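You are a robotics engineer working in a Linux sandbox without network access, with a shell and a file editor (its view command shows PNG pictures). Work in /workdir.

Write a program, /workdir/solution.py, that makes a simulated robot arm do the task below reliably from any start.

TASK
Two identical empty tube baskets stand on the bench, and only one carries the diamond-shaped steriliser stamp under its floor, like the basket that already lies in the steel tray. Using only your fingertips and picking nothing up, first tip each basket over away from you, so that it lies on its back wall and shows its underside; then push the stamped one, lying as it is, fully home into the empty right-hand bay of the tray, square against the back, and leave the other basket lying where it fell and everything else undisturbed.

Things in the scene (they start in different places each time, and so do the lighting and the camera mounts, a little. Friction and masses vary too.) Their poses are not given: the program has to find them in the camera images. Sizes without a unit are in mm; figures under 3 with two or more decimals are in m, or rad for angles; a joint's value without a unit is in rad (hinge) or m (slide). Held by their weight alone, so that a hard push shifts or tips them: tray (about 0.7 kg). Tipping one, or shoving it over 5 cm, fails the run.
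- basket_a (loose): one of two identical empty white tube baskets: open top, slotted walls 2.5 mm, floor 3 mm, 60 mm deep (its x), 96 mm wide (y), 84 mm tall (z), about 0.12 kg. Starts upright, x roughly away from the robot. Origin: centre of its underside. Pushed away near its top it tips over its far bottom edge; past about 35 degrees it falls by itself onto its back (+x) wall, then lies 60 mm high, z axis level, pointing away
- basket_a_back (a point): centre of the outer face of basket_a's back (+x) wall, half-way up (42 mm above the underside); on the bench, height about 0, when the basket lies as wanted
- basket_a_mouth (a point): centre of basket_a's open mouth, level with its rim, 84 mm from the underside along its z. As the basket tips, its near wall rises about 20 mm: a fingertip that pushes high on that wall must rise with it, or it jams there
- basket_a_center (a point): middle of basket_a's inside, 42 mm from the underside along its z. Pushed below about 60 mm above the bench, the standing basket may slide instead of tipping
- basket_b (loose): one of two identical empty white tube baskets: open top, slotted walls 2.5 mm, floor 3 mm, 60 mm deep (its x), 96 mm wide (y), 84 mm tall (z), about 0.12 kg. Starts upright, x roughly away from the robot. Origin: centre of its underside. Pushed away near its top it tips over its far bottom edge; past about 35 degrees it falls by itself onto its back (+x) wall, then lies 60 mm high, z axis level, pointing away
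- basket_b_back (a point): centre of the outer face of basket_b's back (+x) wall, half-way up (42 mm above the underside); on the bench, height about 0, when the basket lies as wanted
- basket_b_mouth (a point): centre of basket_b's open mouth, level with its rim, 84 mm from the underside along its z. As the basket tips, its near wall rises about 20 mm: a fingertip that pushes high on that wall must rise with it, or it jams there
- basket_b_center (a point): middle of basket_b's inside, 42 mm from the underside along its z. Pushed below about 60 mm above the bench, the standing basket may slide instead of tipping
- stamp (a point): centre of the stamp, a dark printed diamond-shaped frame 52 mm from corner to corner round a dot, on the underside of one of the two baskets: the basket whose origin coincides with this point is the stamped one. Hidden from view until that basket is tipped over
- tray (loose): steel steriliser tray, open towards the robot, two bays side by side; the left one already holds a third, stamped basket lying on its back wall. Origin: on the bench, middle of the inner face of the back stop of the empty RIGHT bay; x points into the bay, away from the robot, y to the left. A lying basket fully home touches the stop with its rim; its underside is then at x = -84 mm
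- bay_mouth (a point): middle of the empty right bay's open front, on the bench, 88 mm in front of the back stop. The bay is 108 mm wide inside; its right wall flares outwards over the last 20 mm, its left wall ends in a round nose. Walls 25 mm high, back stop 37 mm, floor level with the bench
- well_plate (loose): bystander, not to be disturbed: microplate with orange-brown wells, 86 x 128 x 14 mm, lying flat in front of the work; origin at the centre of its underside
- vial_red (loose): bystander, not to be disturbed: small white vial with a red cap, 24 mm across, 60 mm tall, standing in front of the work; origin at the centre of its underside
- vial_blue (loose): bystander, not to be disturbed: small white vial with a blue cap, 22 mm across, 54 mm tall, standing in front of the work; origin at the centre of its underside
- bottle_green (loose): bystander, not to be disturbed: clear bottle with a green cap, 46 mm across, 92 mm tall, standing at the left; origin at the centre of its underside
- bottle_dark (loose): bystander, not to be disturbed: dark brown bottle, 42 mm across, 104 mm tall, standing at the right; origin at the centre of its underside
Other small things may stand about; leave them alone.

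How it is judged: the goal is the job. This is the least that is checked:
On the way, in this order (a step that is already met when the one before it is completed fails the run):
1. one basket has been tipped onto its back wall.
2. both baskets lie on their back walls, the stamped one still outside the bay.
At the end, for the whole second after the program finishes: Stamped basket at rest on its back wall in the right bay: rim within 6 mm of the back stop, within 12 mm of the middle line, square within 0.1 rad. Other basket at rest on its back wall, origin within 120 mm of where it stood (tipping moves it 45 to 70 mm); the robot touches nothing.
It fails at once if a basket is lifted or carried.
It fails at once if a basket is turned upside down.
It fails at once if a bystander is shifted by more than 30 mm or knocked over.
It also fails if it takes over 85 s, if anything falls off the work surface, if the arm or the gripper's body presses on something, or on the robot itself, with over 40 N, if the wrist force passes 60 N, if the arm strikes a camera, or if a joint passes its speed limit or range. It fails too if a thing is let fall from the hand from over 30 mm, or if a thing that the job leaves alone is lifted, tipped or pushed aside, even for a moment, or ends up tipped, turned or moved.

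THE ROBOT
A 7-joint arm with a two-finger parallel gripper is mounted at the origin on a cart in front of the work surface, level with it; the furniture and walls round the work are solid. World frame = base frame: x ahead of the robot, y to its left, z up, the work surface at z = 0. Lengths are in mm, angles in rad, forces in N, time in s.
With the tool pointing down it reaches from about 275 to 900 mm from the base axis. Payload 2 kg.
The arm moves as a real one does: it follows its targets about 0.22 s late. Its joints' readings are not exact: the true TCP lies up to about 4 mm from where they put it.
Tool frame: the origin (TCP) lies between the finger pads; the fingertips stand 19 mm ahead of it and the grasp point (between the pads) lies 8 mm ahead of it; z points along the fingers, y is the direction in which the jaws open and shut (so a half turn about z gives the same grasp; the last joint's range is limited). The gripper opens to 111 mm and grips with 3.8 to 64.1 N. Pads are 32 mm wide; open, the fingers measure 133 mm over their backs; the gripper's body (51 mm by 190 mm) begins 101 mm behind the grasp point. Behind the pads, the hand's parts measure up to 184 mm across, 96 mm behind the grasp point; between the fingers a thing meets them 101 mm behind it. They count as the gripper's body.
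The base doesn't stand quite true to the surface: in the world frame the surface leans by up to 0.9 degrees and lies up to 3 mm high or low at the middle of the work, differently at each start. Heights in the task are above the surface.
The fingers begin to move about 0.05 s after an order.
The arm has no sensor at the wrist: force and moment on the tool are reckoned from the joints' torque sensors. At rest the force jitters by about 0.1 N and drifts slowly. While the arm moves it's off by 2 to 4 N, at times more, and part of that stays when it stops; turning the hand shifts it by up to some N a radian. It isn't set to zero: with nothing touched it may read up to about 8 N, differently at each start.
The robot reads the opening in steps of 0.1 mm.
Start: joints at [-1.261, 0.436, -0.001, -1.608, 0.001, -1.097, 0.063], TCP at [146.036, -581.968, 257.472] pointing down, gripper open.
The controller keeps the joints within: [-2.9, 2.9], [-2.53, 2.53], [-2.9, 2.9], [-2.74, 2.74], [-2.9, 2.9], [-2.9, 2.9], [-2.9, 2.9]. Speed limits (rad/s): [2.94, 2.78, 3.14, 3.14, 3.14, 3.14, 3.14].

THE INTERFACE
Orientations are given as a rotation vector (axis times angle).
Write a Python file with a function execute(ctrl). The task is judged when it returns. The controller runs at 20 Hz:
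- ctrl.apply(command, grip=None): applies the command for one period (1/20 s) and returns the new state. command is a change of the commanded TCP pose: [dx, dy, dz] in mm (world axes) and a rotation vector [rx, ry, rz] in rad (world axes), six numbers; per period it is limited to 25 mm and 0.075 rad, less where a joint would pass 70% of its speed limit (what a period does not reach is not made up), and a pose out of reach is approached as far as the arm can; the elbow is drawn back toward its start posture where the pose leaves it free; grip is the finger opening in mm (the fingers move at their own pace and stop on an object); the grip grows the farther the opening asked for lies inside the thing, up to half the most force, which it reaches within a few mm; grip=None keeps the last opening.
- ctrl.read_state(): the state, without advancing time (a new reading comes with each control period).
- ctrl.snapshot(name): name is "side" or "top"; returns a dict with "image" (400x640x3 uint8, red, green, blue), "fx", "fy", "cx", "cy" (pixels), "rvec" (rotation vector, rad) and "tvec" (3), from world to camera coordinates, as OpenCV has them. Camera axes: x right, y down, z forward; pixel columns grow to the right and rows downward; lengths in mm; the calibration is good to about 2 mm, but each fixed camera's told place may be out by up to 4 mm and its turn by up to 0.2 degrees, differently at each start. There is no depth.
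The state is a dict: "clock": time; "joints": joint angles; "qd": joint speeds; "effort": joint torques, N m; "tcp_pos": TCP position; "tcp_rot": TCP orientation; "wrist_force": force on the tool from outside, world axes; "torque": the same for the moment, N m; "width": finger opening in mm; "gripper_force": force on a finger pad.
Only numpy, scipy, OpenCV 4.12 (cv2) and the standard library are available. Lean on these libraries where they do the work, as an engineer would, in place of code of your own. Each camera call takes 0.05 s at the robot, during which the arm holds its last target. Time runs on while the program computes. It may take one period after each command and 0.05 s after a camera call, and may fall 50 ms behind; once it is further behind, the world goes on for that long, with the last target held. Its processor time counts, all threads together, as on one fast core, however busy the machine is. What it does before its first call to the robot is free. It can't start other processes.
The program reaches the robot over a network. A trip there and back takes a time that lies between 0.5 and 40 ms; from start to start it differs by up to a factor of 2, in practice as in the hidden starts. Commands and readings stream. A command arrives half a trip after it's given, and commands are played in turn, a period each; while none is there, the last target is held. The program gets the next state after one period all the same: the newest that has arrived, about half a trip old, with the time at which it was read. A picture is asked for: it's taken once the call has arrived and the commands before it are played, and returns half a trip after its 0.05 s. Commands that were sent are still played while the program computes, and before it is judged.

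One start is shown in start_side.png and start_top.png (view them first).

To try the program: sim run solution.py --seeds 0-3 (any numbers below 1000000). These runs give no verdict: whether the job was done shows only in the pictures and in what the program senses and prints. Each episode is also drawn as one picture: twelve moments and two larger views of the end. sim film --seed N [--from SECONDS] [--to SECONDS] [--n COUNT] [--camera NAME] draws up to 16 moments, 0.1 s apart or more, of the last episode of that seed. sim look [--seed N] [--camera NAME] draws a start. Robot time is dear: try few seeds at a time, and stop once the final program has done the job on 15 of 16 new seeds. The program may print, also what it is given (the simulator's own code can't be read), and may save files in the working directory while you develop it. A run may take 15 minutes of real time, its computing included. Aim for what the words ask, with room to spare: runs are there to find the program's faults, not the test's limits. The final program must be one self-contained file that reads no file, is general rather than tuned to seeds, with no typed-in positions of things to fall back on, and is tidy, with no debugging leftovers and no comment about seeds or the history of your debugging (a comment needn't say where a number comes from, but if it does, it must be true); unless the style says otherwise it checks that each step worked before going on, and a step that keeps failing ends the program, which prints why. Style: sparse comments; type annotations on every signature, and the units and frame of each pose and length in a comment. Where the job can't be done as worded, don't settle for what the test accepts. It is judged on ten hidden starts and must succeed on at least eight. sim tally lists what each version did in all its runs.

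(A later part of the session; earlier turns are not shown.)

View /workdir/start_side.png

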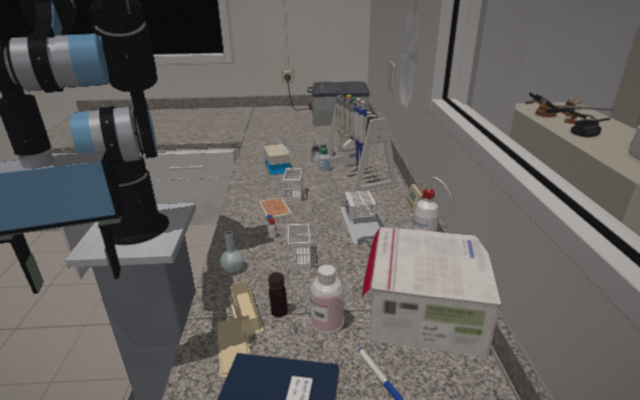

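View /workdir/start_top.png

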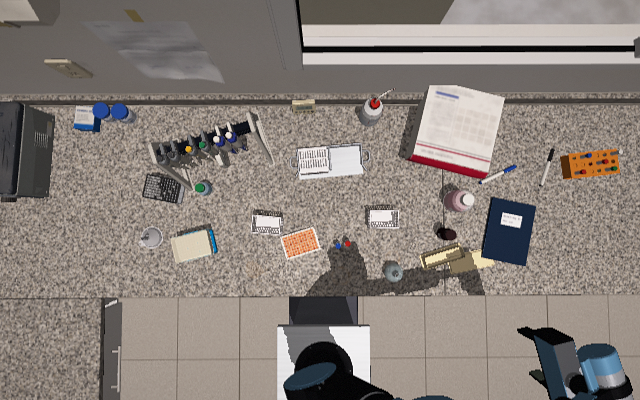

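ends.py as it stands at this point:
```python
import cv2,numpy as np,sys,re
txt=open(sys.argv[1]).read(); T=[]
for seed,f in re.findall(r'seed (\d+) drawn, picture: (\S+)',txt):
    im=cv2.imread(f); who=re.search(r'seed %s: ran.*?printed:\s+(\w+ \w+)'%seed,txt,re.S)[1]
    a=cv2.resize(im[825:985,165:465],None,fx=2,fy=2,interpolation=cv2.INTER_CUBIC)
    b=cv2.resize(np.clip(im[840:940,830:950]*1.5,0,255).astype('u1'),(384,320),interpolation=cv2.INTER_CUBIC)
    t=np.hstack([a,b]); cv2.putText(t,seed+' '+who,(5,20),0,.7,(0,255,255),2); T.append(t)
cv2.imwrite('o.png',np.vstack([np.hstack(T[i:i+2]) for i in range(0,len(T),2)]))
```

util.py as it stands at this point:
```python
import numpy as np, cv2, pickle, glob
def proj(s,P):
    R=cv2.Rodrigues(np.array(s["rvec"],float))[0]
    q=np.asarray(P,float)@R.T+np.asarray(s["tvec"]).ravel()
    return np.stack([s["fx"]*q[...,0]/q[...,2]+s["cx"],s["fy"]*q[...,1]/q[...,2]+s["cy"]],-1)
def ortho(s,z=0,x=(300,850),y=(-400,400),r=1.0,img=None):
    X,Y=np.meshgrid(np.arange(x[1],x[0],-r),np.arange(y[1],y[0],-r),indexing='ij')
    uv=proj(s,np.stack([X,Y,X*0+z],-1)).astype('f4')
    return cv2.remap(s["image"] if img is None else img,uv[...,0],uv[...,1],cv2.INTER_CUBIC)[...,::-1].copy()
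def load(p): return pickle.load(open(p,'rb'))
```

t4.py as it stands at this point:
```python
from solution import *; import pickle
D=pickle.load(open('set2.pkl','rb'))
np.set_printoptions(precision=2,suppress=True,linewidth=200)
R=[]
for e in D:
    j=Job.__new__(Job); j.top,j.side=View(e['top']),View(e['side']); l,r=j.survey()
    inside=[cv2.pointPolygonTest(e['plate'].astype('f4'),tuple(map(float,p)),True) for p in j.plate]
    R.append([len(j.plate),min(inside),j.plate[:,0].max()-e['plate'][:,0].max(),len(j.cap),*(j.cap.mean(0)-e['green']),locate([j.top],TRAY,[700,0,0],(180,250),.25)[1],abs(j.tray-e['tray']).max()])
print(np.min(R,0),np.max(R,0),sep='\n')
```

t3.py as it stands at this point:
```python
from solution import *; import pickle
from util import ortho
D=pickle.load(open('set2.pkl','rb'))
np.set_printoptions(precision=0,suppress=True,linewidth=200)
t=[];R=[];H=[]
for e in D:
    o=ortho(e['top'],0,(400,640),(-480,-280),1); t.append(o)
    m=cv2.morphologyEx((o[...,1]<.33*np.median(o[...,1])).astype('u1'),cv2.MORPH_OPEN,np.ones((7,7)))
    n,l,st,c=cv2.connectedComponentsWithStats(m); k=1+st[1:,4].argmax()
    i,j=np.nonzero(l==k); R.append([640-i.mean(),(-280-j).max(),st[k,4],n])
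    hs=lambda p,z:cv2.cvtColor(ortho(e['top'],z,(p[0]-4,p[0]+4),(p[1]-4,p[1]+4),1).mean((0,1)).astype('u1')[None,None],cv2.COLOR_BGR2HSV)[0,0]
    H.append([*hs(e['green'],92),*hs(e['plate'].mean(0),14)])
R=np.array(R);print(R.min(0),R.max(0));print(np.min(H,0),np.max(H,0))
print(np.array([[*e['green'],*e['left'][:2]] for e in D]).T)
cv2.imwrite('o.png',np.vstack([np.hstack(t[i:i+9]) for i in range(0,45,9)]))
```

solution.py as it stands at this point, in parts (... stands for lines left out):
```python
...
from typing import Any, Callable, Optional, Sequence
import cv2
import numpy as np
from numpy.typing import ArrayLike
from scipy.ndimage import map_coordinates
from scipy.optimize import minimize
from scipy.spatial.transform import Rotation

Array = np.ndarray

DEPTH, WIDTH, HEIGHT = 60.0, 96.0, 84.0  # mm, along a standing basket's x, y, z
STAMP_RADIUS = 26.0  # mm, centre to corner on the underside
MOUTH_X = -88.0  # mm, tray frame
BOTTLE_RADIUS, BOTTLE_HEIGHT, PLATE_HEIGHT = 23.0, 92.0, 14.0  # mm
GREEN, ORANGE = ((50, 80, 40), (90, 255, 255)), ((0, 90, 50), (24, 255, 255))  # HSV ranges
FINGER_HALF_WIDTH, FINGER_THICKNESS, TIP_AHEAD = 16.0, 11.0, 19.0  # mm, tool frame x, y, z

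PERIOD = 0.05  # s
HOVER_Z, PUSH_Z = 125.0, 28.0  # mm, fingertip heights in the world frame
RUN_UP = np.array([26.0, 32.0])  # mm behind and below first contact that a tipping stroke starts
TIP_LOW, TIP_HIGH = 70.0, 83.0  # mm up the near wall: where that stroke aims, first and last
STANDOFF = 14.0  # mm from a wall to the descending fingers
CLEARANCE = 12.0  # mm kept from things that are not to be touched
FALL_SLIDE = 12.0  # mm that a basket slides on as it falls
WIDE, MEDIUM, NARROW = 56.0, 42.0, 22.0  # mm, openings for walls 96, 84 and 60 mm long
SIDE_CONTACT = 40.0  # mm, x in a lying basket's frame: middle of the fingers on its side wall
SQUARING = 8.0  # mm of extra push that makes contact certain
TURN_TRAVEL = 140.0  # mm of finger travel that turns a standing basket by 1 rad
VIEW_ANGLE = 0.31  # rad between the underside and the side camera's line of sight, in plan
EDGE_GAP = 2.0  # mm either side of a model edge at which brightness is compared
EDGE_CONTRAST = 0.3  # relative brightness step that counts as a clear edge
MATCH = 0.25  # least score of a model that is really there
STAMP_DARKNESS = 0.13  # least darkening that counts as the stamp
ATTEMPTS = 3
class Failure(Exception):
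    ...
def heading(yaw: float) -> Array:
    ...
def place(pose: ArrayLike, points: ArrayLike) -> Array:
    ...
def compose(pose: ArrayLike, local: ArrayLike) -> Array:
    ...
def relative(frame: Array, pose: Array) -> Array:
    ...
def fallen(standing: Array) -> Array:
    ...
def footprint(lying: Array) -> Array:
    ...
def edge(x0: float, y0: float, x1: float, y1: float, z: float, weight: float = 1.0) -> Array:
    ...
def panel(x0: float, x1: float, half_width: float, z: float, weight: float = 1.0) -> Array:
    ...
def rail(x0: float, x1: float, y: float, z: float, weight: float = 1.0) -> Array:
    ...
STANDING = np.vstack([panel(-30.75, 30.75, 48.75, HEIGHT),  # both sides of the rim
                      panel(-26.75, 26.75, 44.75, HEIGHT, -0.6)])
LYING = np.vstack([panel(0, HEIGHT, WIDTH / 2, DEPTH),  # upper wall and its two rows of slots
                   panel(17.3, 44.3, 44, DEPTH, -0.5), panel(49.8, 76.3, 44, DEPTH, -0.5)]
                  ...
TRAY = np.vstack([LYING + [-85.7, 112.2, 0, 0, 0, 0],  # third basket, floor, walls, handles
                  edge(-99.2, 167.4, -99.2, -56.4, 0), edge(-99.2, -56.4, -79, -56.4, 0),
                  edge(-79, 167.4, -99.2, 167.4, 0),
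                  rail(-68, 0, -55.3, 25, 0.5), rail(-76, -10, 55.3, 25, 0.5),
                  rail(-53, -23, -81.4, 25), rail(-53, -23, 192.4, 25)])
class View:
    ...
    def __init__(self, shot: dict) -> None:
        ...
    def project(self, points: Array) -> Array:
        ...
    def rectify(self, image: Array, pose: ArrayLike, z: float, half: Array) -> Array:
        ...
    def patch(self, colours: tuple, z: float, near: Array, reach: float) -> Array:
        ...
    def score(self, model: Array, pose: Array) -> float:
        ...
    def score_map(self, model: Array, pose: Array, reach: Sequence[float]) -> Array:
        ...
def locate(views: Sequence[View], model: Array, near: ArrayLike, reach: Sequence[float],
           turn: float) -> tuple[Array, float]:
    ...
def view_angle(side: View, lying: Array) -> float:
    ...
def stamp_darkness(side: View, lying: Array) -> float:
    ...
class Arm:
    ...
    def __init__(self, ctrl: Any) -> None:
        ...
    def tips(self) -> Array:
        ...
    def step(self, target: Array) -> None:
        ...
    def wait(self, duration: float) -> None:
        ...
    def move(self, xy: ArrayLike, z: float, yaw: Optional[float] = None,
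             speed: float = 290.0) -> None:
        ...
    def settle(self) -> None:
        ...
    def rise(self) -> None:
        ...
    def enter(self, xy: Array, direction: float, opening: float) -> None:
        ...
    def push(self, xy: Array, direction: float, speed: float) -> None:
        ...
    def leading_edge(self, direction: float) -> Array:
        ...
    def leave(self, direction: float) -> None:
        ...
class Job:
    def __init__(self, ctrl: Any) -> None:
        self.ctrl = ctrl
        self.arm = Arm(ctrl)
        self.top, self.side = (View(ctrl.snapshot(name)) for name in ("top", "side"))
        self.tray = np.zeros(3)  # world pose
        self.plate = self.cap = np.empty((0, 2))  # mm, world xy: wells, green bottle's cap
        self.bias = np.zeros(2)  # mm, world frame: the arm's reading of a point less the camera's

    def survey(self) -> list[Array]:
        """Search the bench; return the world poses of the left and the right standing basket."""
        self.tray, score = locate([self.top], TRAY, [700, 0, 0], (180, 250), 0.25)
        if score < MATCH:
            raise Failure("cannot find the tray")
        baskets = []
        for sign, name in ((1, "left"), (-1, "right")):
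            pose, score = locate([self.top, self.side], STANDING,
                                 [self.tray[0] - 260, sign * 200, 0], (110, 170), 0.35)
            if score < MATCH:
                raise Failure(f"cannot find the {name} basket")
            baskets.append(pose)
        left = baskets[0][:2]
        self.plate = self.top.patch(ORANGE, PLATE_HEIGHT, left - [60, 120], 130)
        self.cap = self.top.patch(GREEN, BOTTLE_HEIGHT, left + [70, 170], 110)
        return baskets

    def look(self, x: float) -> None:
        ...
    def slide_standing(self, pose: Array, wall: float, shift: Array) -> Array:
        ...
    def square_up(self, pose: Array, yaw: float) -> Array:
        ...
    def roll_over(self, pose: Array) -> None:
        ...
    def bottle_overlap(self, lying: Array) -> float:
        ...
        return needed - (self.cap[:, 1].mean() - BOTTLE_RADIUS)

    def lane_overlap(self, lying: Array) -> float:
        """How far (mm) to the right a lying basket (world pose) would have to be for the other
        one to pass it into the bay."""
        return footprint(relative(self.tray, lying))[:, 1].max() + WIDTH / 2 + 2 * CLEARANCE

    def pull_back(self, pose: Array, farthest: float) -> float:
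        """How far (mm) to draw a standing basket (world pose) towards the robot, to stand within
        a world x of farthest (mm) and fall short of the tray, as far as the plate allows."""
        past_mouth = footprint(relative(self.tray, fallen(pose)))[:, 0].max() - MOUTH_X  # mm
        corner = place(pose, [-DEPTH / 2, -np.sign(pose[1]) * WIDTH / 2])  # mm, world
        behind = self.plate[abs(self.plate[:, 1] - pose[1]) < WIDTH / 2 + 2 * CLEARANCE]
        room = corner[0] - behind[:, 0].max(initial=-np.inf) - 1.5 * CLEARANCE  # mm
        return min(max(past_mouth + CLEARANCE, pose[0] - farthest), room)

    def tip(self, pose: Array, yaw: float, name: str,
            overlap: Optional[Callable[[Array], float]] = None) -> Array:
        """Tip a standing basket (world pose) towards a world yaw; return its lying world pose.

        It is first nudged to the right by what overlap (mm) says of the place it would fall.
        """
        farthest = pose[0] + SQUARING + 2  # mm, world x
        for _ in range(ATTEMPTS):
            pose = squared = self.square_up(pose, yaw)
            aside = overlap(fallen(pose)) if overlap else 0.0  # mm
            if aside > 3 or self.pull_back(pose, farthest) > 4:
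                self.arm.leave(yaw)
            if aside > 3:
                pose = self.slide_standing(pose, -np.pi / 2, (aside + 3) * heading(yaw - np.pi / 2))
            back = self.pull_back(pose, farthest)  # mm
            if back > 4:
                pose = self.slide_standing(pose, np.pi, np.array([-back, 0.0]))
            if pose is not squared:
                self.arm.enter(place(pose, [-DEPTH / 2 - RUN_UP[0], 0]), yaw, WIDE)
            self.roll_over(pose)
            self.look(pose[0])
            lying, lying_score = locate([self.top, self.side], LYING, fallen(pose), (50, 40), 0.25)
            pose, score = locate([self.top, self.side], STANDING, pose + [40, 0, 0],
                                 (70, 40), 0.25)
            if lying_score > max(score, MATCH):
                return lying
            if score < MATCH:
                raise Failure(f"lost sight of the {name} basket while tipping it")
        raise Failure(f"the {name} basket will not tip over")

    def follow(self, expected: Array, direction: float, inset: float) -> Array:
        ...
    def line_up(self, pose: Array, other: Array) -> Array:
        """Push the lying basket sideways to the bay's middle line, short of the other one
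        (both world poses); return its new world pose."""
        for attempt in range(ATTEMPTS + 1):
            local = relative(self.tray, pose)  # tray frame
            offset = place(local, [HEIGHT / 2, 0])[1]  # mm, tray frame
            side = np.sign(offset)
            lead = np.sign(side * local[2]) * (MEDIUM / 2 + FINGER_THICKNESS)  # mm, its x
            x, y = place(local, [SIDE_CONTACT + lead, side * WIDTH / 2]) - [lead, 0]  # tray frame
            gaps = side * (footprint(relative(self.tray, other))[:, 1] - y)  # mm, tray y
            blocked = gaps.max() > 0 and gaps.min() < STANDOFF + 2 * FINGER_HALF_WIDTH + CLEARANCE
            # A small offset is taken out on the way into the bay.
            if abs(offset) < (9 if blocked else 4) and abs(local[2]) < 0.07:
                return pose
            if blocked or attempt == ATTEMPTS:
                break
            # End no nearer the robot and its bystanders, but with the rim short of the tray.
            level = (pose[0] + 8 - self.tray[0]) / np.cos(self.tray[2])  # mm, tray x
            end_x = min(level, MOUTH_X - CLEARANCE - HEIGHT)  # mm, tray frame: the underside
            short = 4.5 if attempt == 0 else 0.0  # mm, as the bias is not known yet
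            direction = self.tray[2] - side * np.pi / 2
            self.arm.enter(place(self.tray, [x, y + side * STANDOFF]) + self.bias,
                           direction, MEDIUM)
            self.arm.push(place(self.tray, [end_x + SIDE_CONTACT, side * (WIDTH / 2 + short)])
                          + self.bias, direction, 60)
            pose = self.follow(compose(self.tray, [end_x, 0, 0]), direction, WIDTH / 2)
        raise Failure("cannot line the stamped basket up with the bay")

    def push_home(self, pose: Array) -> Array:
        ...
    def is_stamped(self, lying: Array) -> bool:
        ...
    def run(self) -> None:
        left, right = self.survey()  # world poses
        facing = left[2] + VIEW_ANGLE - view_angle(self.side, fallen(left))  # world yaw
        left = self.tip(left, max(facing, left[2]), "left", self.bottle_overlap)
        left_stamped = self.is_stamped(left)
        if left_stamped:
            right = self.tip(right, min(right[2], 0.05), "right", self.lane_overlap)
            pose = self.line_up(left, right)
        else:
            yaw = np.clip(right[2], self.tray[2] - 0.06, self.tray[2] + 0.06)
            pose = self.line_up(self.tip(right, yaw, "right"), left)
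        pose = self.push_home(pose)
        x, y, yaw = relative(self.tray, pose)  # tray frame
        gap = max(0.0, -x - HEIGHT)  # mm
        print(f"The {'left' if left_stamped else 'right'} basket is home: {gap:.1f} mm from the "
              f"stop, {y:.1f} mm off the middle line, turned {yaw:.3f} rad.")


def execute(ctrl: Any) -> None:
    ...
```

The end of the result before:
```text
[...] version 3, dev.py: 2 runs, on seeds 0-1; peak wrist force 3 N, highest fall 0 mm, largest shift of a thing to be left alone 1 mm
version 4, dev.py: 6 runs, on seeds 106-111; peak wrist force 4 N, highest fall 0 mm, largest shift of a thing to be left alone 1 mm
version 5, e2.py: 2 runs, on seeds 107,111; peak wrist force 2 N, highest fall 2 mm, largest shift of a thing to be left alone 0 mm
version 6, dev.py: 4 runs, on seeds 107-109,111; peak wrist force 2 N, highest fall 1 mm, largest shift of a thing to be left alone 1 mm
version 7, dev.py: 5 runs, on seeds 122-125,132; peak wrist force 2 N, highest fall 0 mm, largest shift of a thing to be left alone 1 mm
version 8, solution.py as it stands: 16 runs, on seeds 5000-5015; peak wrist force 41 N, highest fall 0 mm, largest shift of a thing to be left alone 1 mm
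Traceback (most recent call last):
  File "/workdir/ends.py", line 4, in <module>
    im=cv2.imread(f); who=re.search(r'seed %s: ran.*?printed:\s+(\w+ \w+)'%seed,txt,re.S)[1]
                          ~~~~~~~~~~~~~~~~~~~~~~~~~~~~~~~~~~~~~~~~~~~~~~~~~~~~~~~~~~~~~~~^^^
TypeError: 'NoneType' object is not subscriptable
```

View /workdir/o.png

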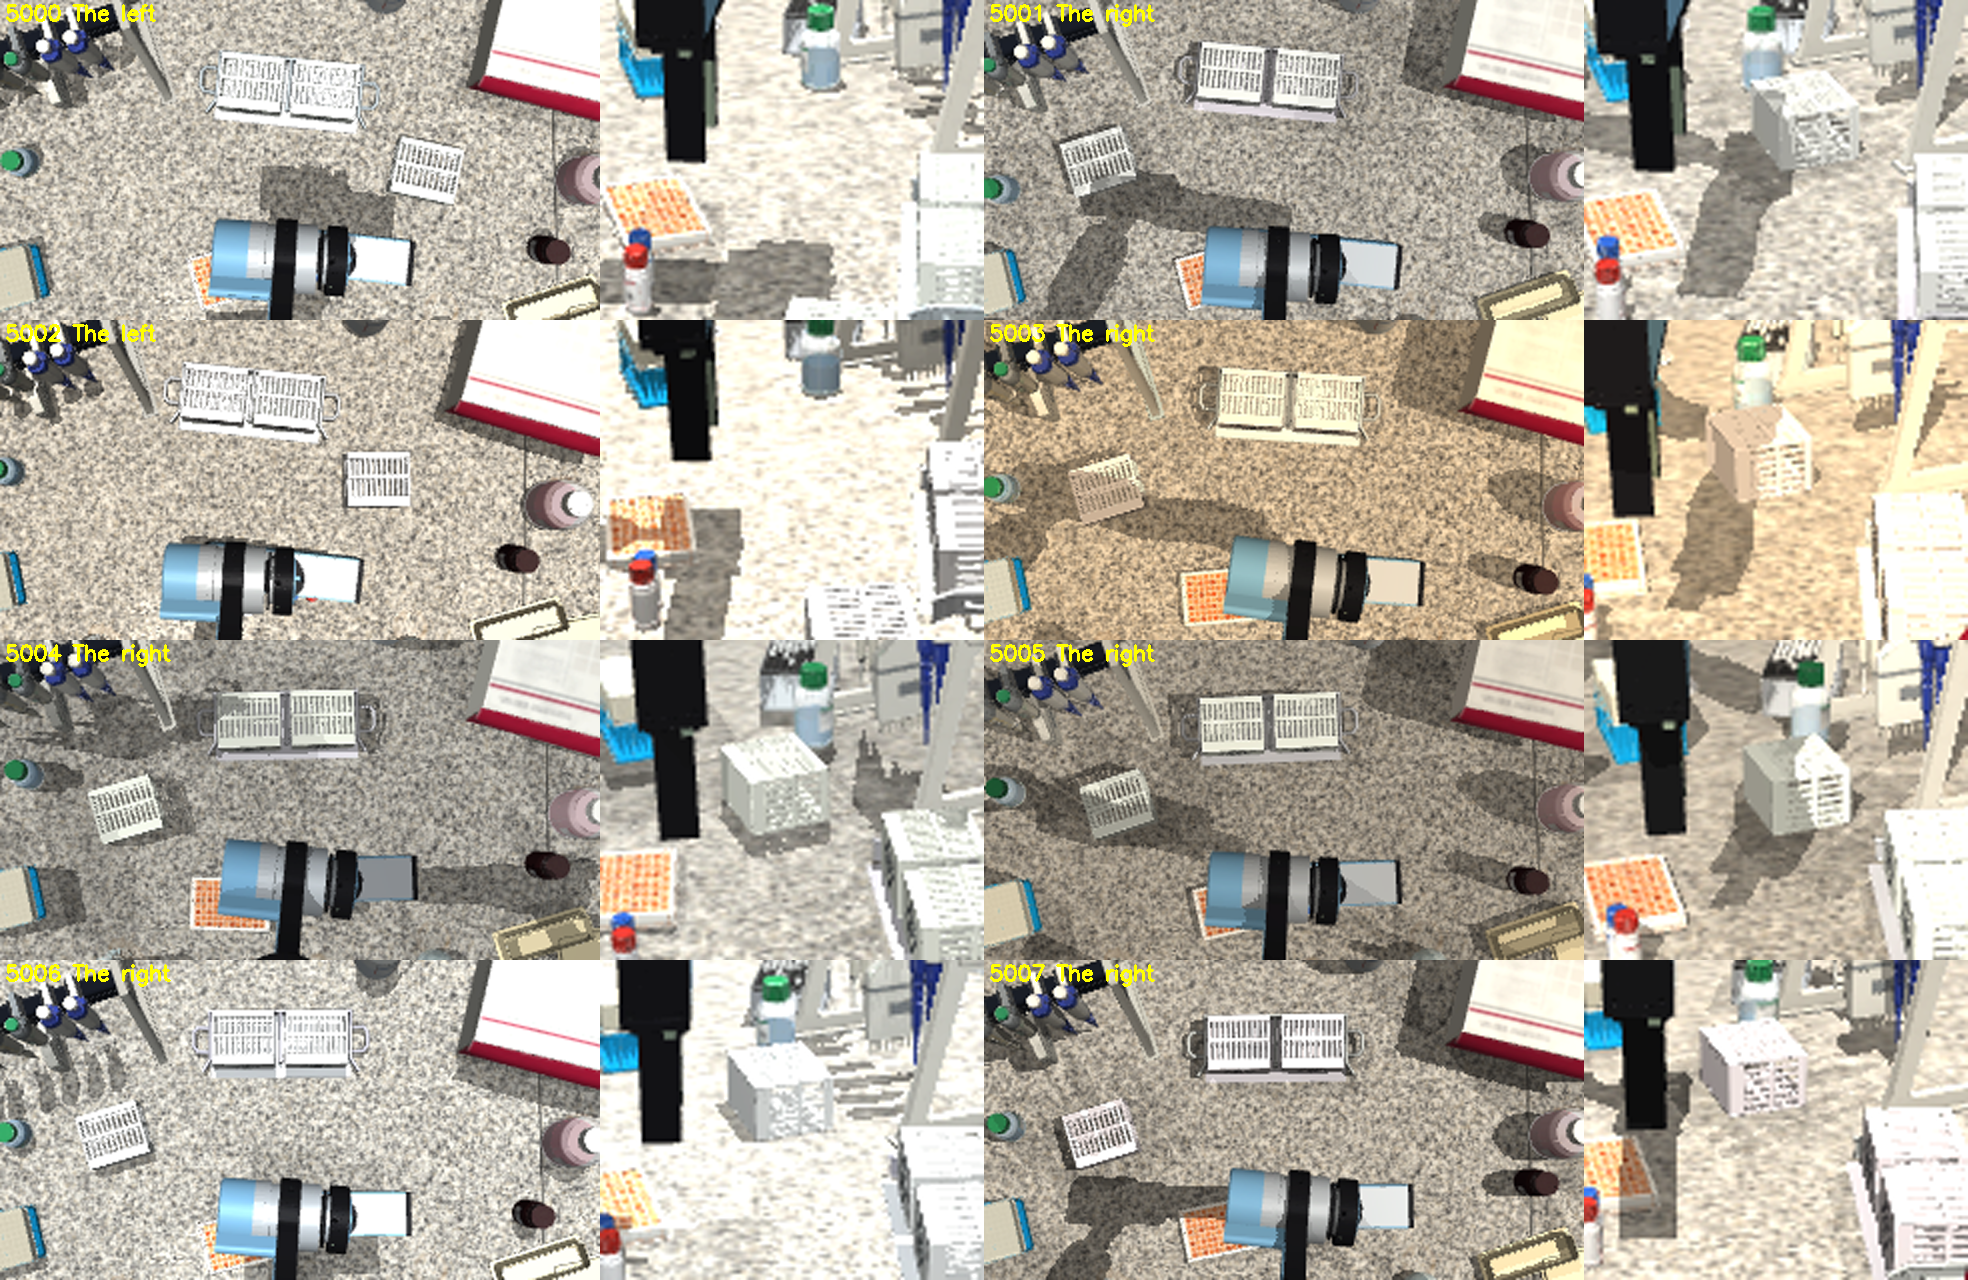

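```bash
cd /workdir; sed -i "s/who=re.search(\(.*\))\[1\]/who=(re.search(\1) or [0,'STOP'])[1]/" ends.py; python3 ends.py f2.txt; grep "5013 drawn" f2.txt; cp $(grep "5013 drawn" f2.txt | awk '{print $5}') o2.png
```

View /workdir/o.png

View /workdir/o2.png

```text
seed 5013 drawn, picture: /workdir/pics/film_42_5013.png
```

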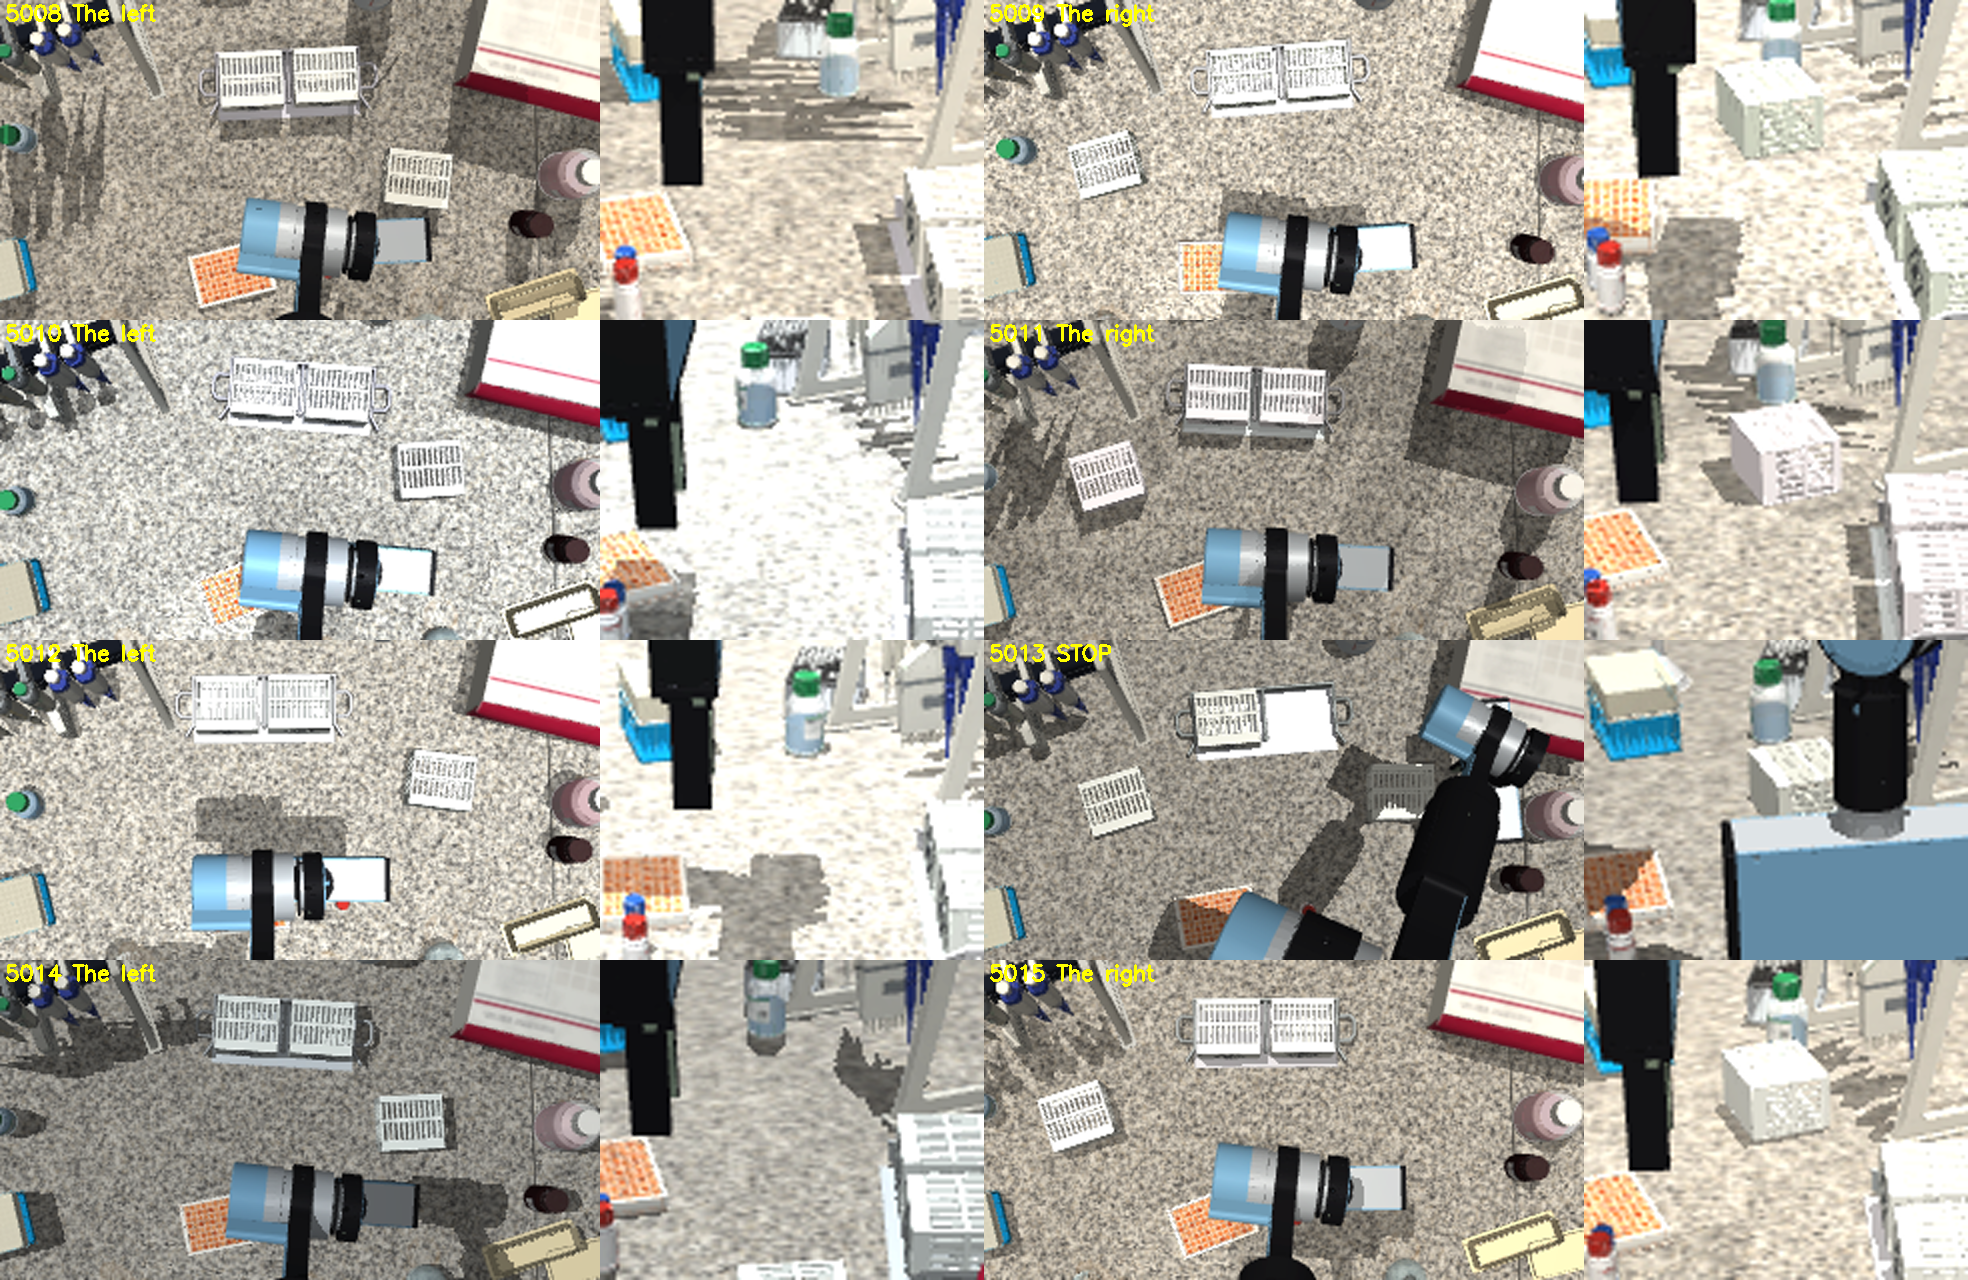

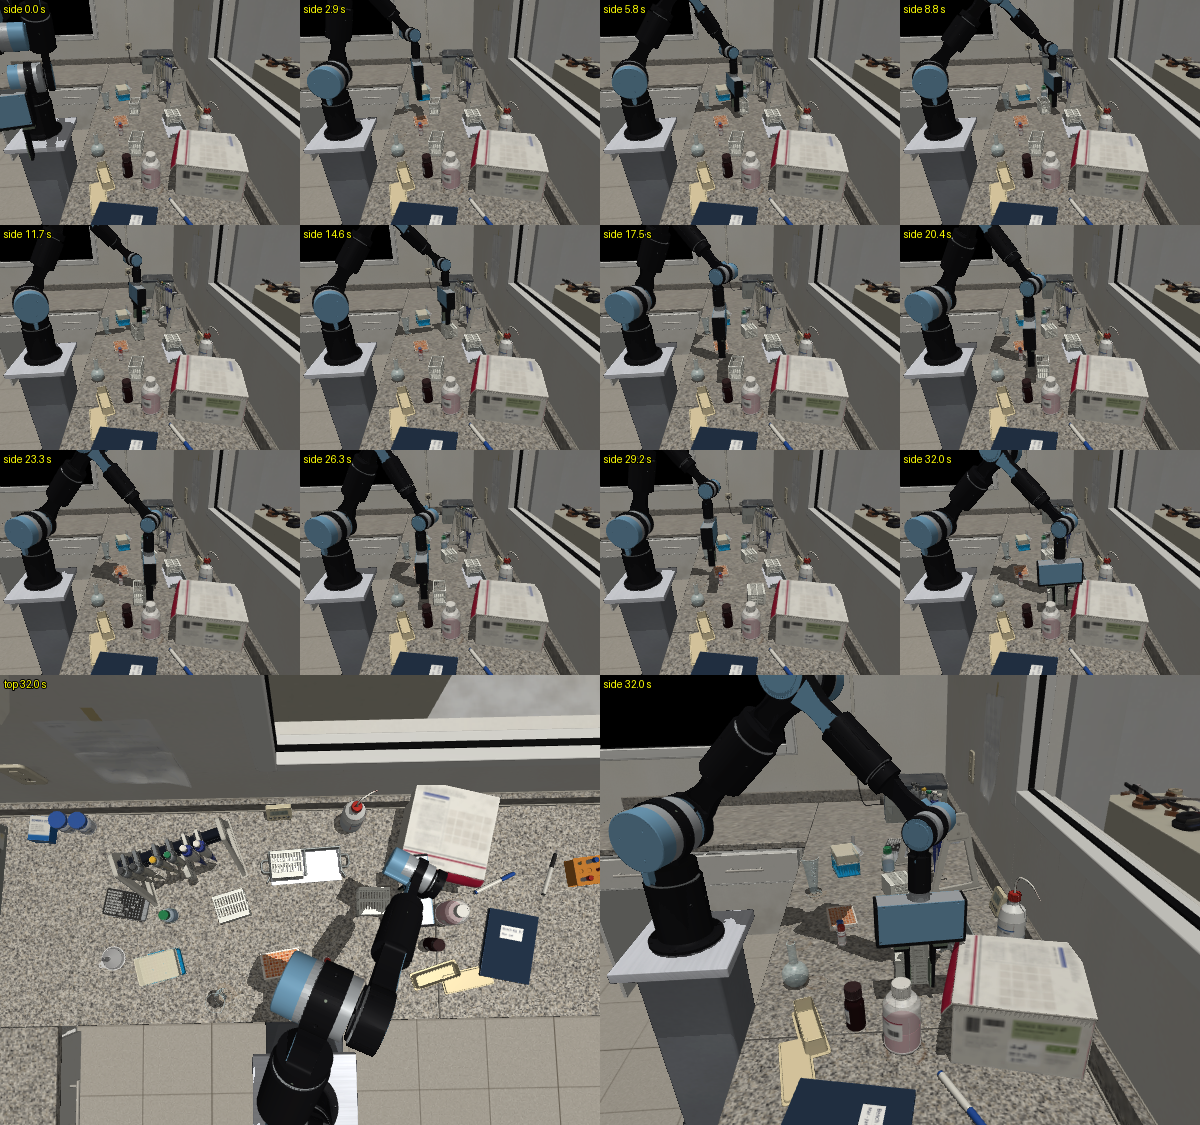

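```bash
cd /workdir; cat > t10.py <<'E'
from solution import *; from util import *
np.set_printoptions(precision=0,suppress=True,linewidth=200)
D=load('set2.pkl')
e=D[1]; T,S=View(e['top']),View(e['side'])
a=cv2.resize(e['top']['image'][70:230,380:540,::-1],None,fx=5,fy=5,interpolation=cv2.INTER_CUBIC)
b=cv2.resize(e['side']['image'][200:360,340:500,::-1],None,fx=5,fy=5,interpolation=cv2.INTER_CUBIC)
cv2.imwrite('o.png',np.hstack([a,b]))
RED=((160,130,40),(180,255,255))
def pts(V,box):
    m=cv2.inRange(cv2.cvtColor(V.image,cv2.COLOR_RGB2HSV),*RED); v,u=np.nonzero(m); k=(u>box[0])&(u<box[1])&(v>box[2])&(v<box[3]); return u[k],v[k]
def tri(p,q):
    X=cv2.triangulatePoints(T.camera,S.camera,np.array(p,float)[:,None],np.array(q,float)[:,None])[:,0]; X=X[:3]/X[3]; return X,T.project(X)-p,S.project(X)-q
u,v=pts(T,(390,520,130,190)); u2,v2=pts(S,(350,400,210,320))
for n,f in (('left',u),('right',-u),('up',v),('down',-v)): print(n,u[f.argmin()],v[f.argmin()])
for n,f in (('left',u2),('right',-u2),('up',v2),('down',-v2)): print(n,u2[f.argmin()],v2[f.argmin()])
print(tri((u[v.argmin()],v.min()),(u2[v2.argmin()],v2.min())),tri((u[v.argmax()],v.max()),(u2[v2.argmax()],v2.max())))
for z in(130,170):
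    R=[]
    for e in D:
        p=View(e['top']).patch(RED,z,e['right'][:2]+[190,-150],120); R.append([len(p),*[p[p[:,1]>y,0].min(initial=999) for y in(-280,-300,-330,-360)],p[:,1].max()])
    print(z,np.min(R,0),np.max(R,0))
E
python3 t10.py
```

View /workdir/o.png

```text
left 418 166
right 500 181
up 424 162
down 495 186
left 367 292
right 379 232
up 379 232
down 367 298
(array([ 716., -287.,  134.]), array([-0.,  1.]), array([ 1., -0.])) (array([ 644., -511.,  121.]), array([-0.,  0.]), array([ 0., -0.]))
130 [ 473.  699.  694.  685.  677. -343.] [1394.  999.  999.  999.  698. -260.]
170 [ 459.  692.  686.  678.  670. -337.] [1381.  999.  999.  999.  688. -258.]
```

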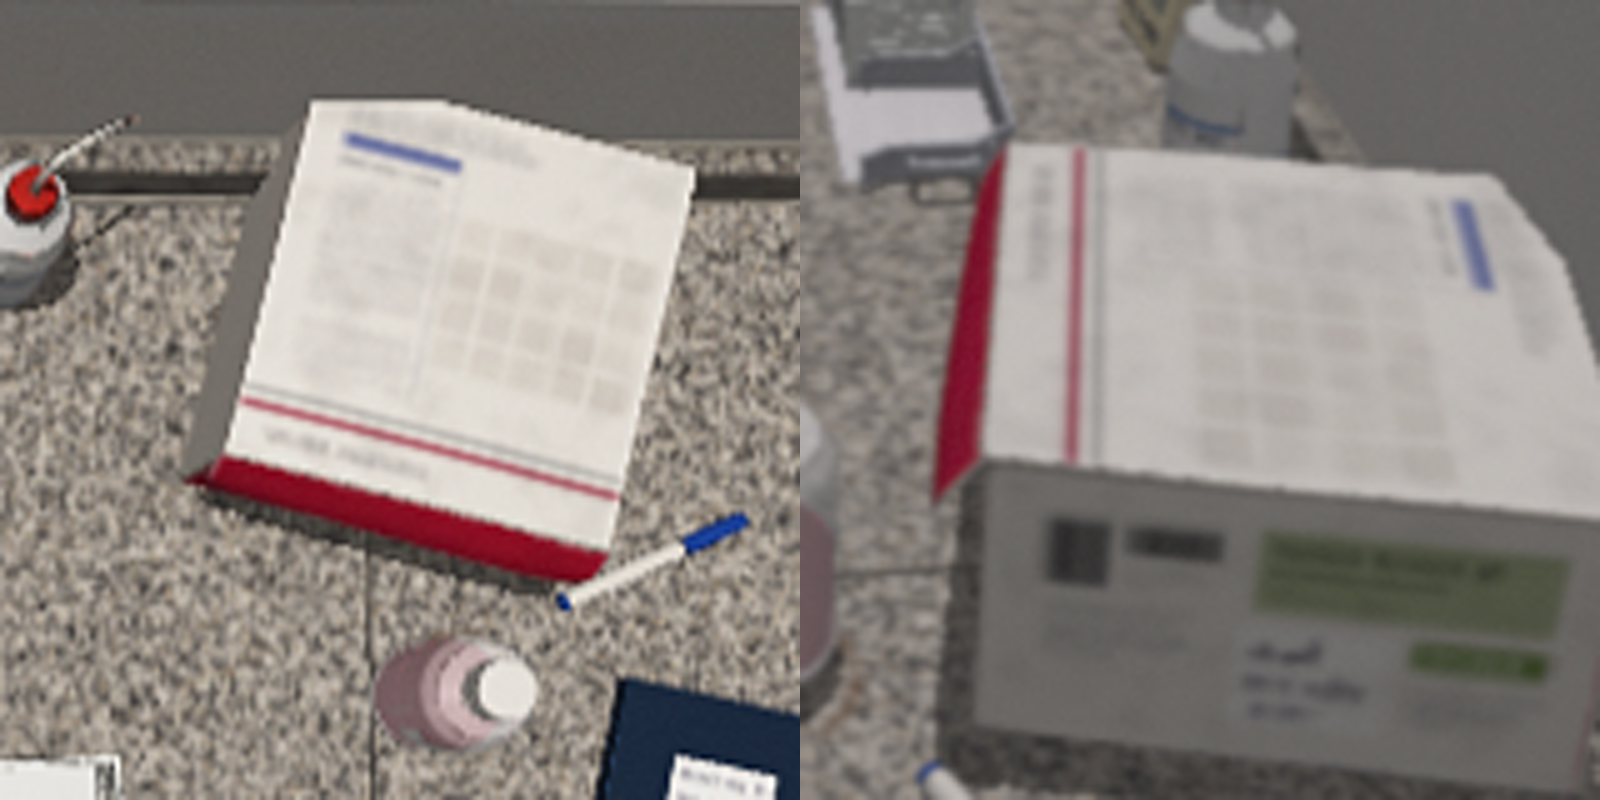

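```bash
cd /workdir; cp solution.py v8.py; python3 - <<'E'
s=open('solution.py').read()
def rep(a,b):
    global s
    assert s.count(a)==1,a
    s=s.replace(a,b)
rep('''BOTTLE_RADIUS, BOTTLE_HEIGHT, PLATE_HEIGHT = 23.0, 92.0, 14.0  # mm
GREEN, ORANGE = ((50, 80, 40), (90, 255, 255)), ((0, 90, 50), (24, 255, 255))  # HSV ranges
''','''BOTTLE_RADIUS, BOTTLE_HEIGHT, PLATE_HEIGHT, BOX_HEIGHT = 23.0, 92.0, 14.0, 135.0  # mm
# HSV ranges with red and blue swapped, so that the reds don't straddle the ends of the hue scale.
GREEN = ((30, 80, 40), (70, 255, 255))
ORANGE = ((96, 90, 50), (120, 255, 255))
RED = ((114, 110, 30), (140, 255, 255))
BODY_HALF_WIDTH, BODY_HALF_LENGTH = 25.5, 95.0  # mm, tool frame x, y
''')
rep("COLOR_RGB2HSV","COLOR_BGR2HSV")
rep("125.0, 28.0","125.0, 35.0")
rep("        self.plate = self.cap = np.empty((0, 2))  # mm, world xy: wells, green bottle's cap\n",
"        # mm, world xy: the plate's wells, the green bottle's cap, the kit box's front flap\n        self.plate = self.cap = self.flap = np.empty((0, 2))\n")
rep("        left = baskets[0][:2]\n","        left, right = (pose[:2] for pose in baskets)\n")
rep("        return baskets\n","        self.flap = self.top.patch(RED, BOX_HEIGHT, right + [190, -150], 120)\n        return baskets\n")
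rep("    def pull_back(self",'''    def box_limit(self, pose: Array) -> float:
        """World x (mm) within which a standing basket (world pose) must stay for the gripper's
        body to miss the kit box when the fallen basket is pushed from the right."""
        aside = WIDTH / 2 + STANDOFF + FINGER_HALF_WIDTH + BODY_HALF_WIDTH + 2 * CLEARANCE  # mm
        ahead = DEPTH / 2 + FALL_SLIDE + SIDE_CONTACT + BODY_HALF_LENGTH + 1.5 * CLEARANCE  # mm
        return self.flap[self.flap[:, 1] > pose[1] - aside, 0].min(initial=np.inf) - ahead

    def pull_back(self''')
rep('''            overlap: Optional[Callable[[Array], float]] = None) -> Array:''','''            overlap: Optional[Callable[[Array], float]] = None, limit: float = np.inf) -> Array:''')
rep('''        It is first nudged to the right by what overlap (mm) says of the place it would fall.
''','''        It is first nudged to the right by what overlap (mm) says of the place it would fall,
        and back to where it stood or to a world x of limit (mm), whichever is nearer the robot.
''')
rep("farthest = pose[0] + SQUARING + 2  #","farthest = min(pose[0] + SQUARING + 2, limit)  #")
rep('''            pose = self.line_up(self.tip(right, yaw, "right"), left)
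''','''            right = self.tip(right, yaw, "right", limit=self.box_limit(right))
            pose = self.line_up(right, left)
''')
rep("pose[0] + 8 - self.tray[0]","pose[0] + 18 - self.tray[0]")
rep("# End no nearer the robot and its bystanders, but","# End a little farther from the bystanders, but")
open('solution.py','w').write(s)
E
awk 'length>100' solution.py; python3 t4.py; python3 - <<'E'
import sys; sys.path.insert(0,'/workdir')
from solution import *; import pickle
np.set_printoptions(precision=0,suppress=True,linewidth=200)
R=[]
for e in pickle.load(open('/workdir/set2.pkl','rb')):
    j=Job.__new__(Job); j.top,j.side=View(e['top']),View(e['side']); l,r=j.survey(); R.append([len(j.flap),j.flap[:,1].max(),r[1],j.box_limit(r)])
print(np.array(sorted(R,key=lambda r:r[2])).T)
E
cat solution.py hook.py > dev.py; sim run dev.py --seeds 5013 | grep -v "1 LYING\|view_angle\|1 TRAY" | cut -c1-170
```

```text
[1651.      4.04  -12.32  151.      1.74    1.42    0.38    0.01]
[1913.      8.11   -6.2   203.      2.59    3.73    0.68    0.33]
[[1439. 1412. 1461. 1458. 1397. 1408. 1219. 1372. 1386. 1197. 1393. 1221. 1370. 1225. 1366. 1331. 1271. 1310. 1305. 1198. 1282. 1263. 1269. 1279.  891. 1274. 1167. 1226. 1185. 1266. 1182. 1231.
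  1207. 1093. 1090. 1188. 1134. 1098. 1159. 1147. 1135. 1123. 1011. 1141. 1100. 1123.]
 [-266. -264. -263. -269. -270. -260. -280. -268. -269. -281. -267. -270. -267. -279. -266. -264. -269. -268. -270. -270. -267. -269. -269. -268. -285. -267. -269. -266. -269. -270. -267. -268.
  -266. -269. -270. -267. -269. -267. -267. -266. -268. -267. -279. -266. -268. -264.]
 [-236. -234. -233. -233. -232. -230. -230. -230. -229. -225. -225. -222. -221. -221. -220. -220. -217. -216. -216. -214. -213. -211. -211. -210. -209. -209. -205. -204. -203. -202. -201. -198.
  -198. -197. -194. -191. -191. -187. -187. -186. -186. -185. -185. -182. -182. -180.]
 [ 485.  487.  486.  486.  485.  483.  491.  489.  488.  490.  490.  492.  490.  492.  492.  491.  492.  493.  492.  495.  492.  494.  493.  493.  501.  494.  496.  488.  497.  494.  497.  495.
   496.  500.  499.  497.  499.  500.  499.  500.  499.  500.  501.  499.  501.  495.]]
seed 5013: ran (57.42 s, 0.19 s of it while the program computed)
  peaks (forces smoothed over 0.04 s; joint_speed as a share of its limit): {'wrist_N': 2.28, 'joint_speed': 0.37}
  printed:
    0.0 locate 2 STANDING near [528.9 200.    0. ] -> [520.82 177.61  -0.15] 0.41
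    0.0 locate 2 STANDING near [ 528.9 -200.     0. ] -> [ 525.02 -232.58   -0.18] 0.52
    6.3 square_up [520.82 177.61  -0.15] 0.28226720258498955 -> [571.78 189.33   0.28] 
    6.3 bottle_overlap [612.12 201.03   0.28] -> -54.49997809414526 
    6.3 pull_back [571.78 189.33   0.28] 530.8159264575025 -> 40.963779490761226 
    7.2 pull_back [571.78 189.33   0.28] 530.8159264575025 -> 40.963779490761226 
    11.1 slide_standing [571.78 189.33   0.28] 3.141592653589793 [-40.96   0.  ] -> [530.82 189.33   0.28] 
    15.6 locate 2 LYING near [571.15 201.03   0.28] -> [573.51 195.38   0.29] 0.54
    15.6 locate 2 STANDING near [570.82 189.33   0.28] -> [621.92 206.29   0.28] 0.25
    15.6 stamp_darkness [573.51 195.38   0.29] -> -0.008607988 
    19.3 square_up [ 525.02 -232.58   -0.18] -0.0022776276979530885 -> [ 551.77 -226.55   -0.  ] 
    19.3 pull_back [ 551.77 -226.55   -0.  ] 490.0229694549205 -> 61.74760405092604 
    20.2 pull_back [ 551.77 -226.55   -0.  ] 490.0229694549205 -> 61.74760405092604 
    24.5 slide_standing [ 551.77 -226.55   -0.  ] 3.141592653589793 [-61.75   0.  ] -> [ 490.02 -226.55   -0.  ] 
    29.1 locate 2 LYING near [ 532.02 -226.65   -0.  ] -> [ 532.93 -226.78   -0.02] 0.59
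    29.1 locate 2 STANDING near [ 530.02 -226.55   -0.  ] -> [ 583.23 -224.26   -0.02] 0.27
    36.6 follow [550.93 -88.2    0.06] 1.6285186990969436 48.0 -> [ 548.46 -101.34    0.06] rel [-241.59  -12.97   -0.  ] bias [-0.51  8.9 ]
    41.2 follow [566.46 -87.3    0.06] 1.6285186990969436 48.0 -> [553.14 -89.13   0.11] rel [-236.22   -1.05    0.05] bias [-0.44  7.54]
    50.4 follow [695.06 -79.87   0.06] 0.05772237230204691 42.0 -> [700.09 -79.15   0.05] rel [-88.94   0.43  -0.01] bias [-5.64  7.23]
    56.0 follow [704.64 -79.32   0.06] 0.05772237230204691 42.0 -> [704.24 -79.13   0.04] rel [-84.78   0.21  -0.01] bias [-5.25  7.26]
    The right basket is home: 0.8 mm from the stop, 0.2 mm off the middle line, turned -0.014 rad.
    tag 788_74
seed 5013 drawn, picture: /workdir/pics/film_43_5013.png
1 run
```

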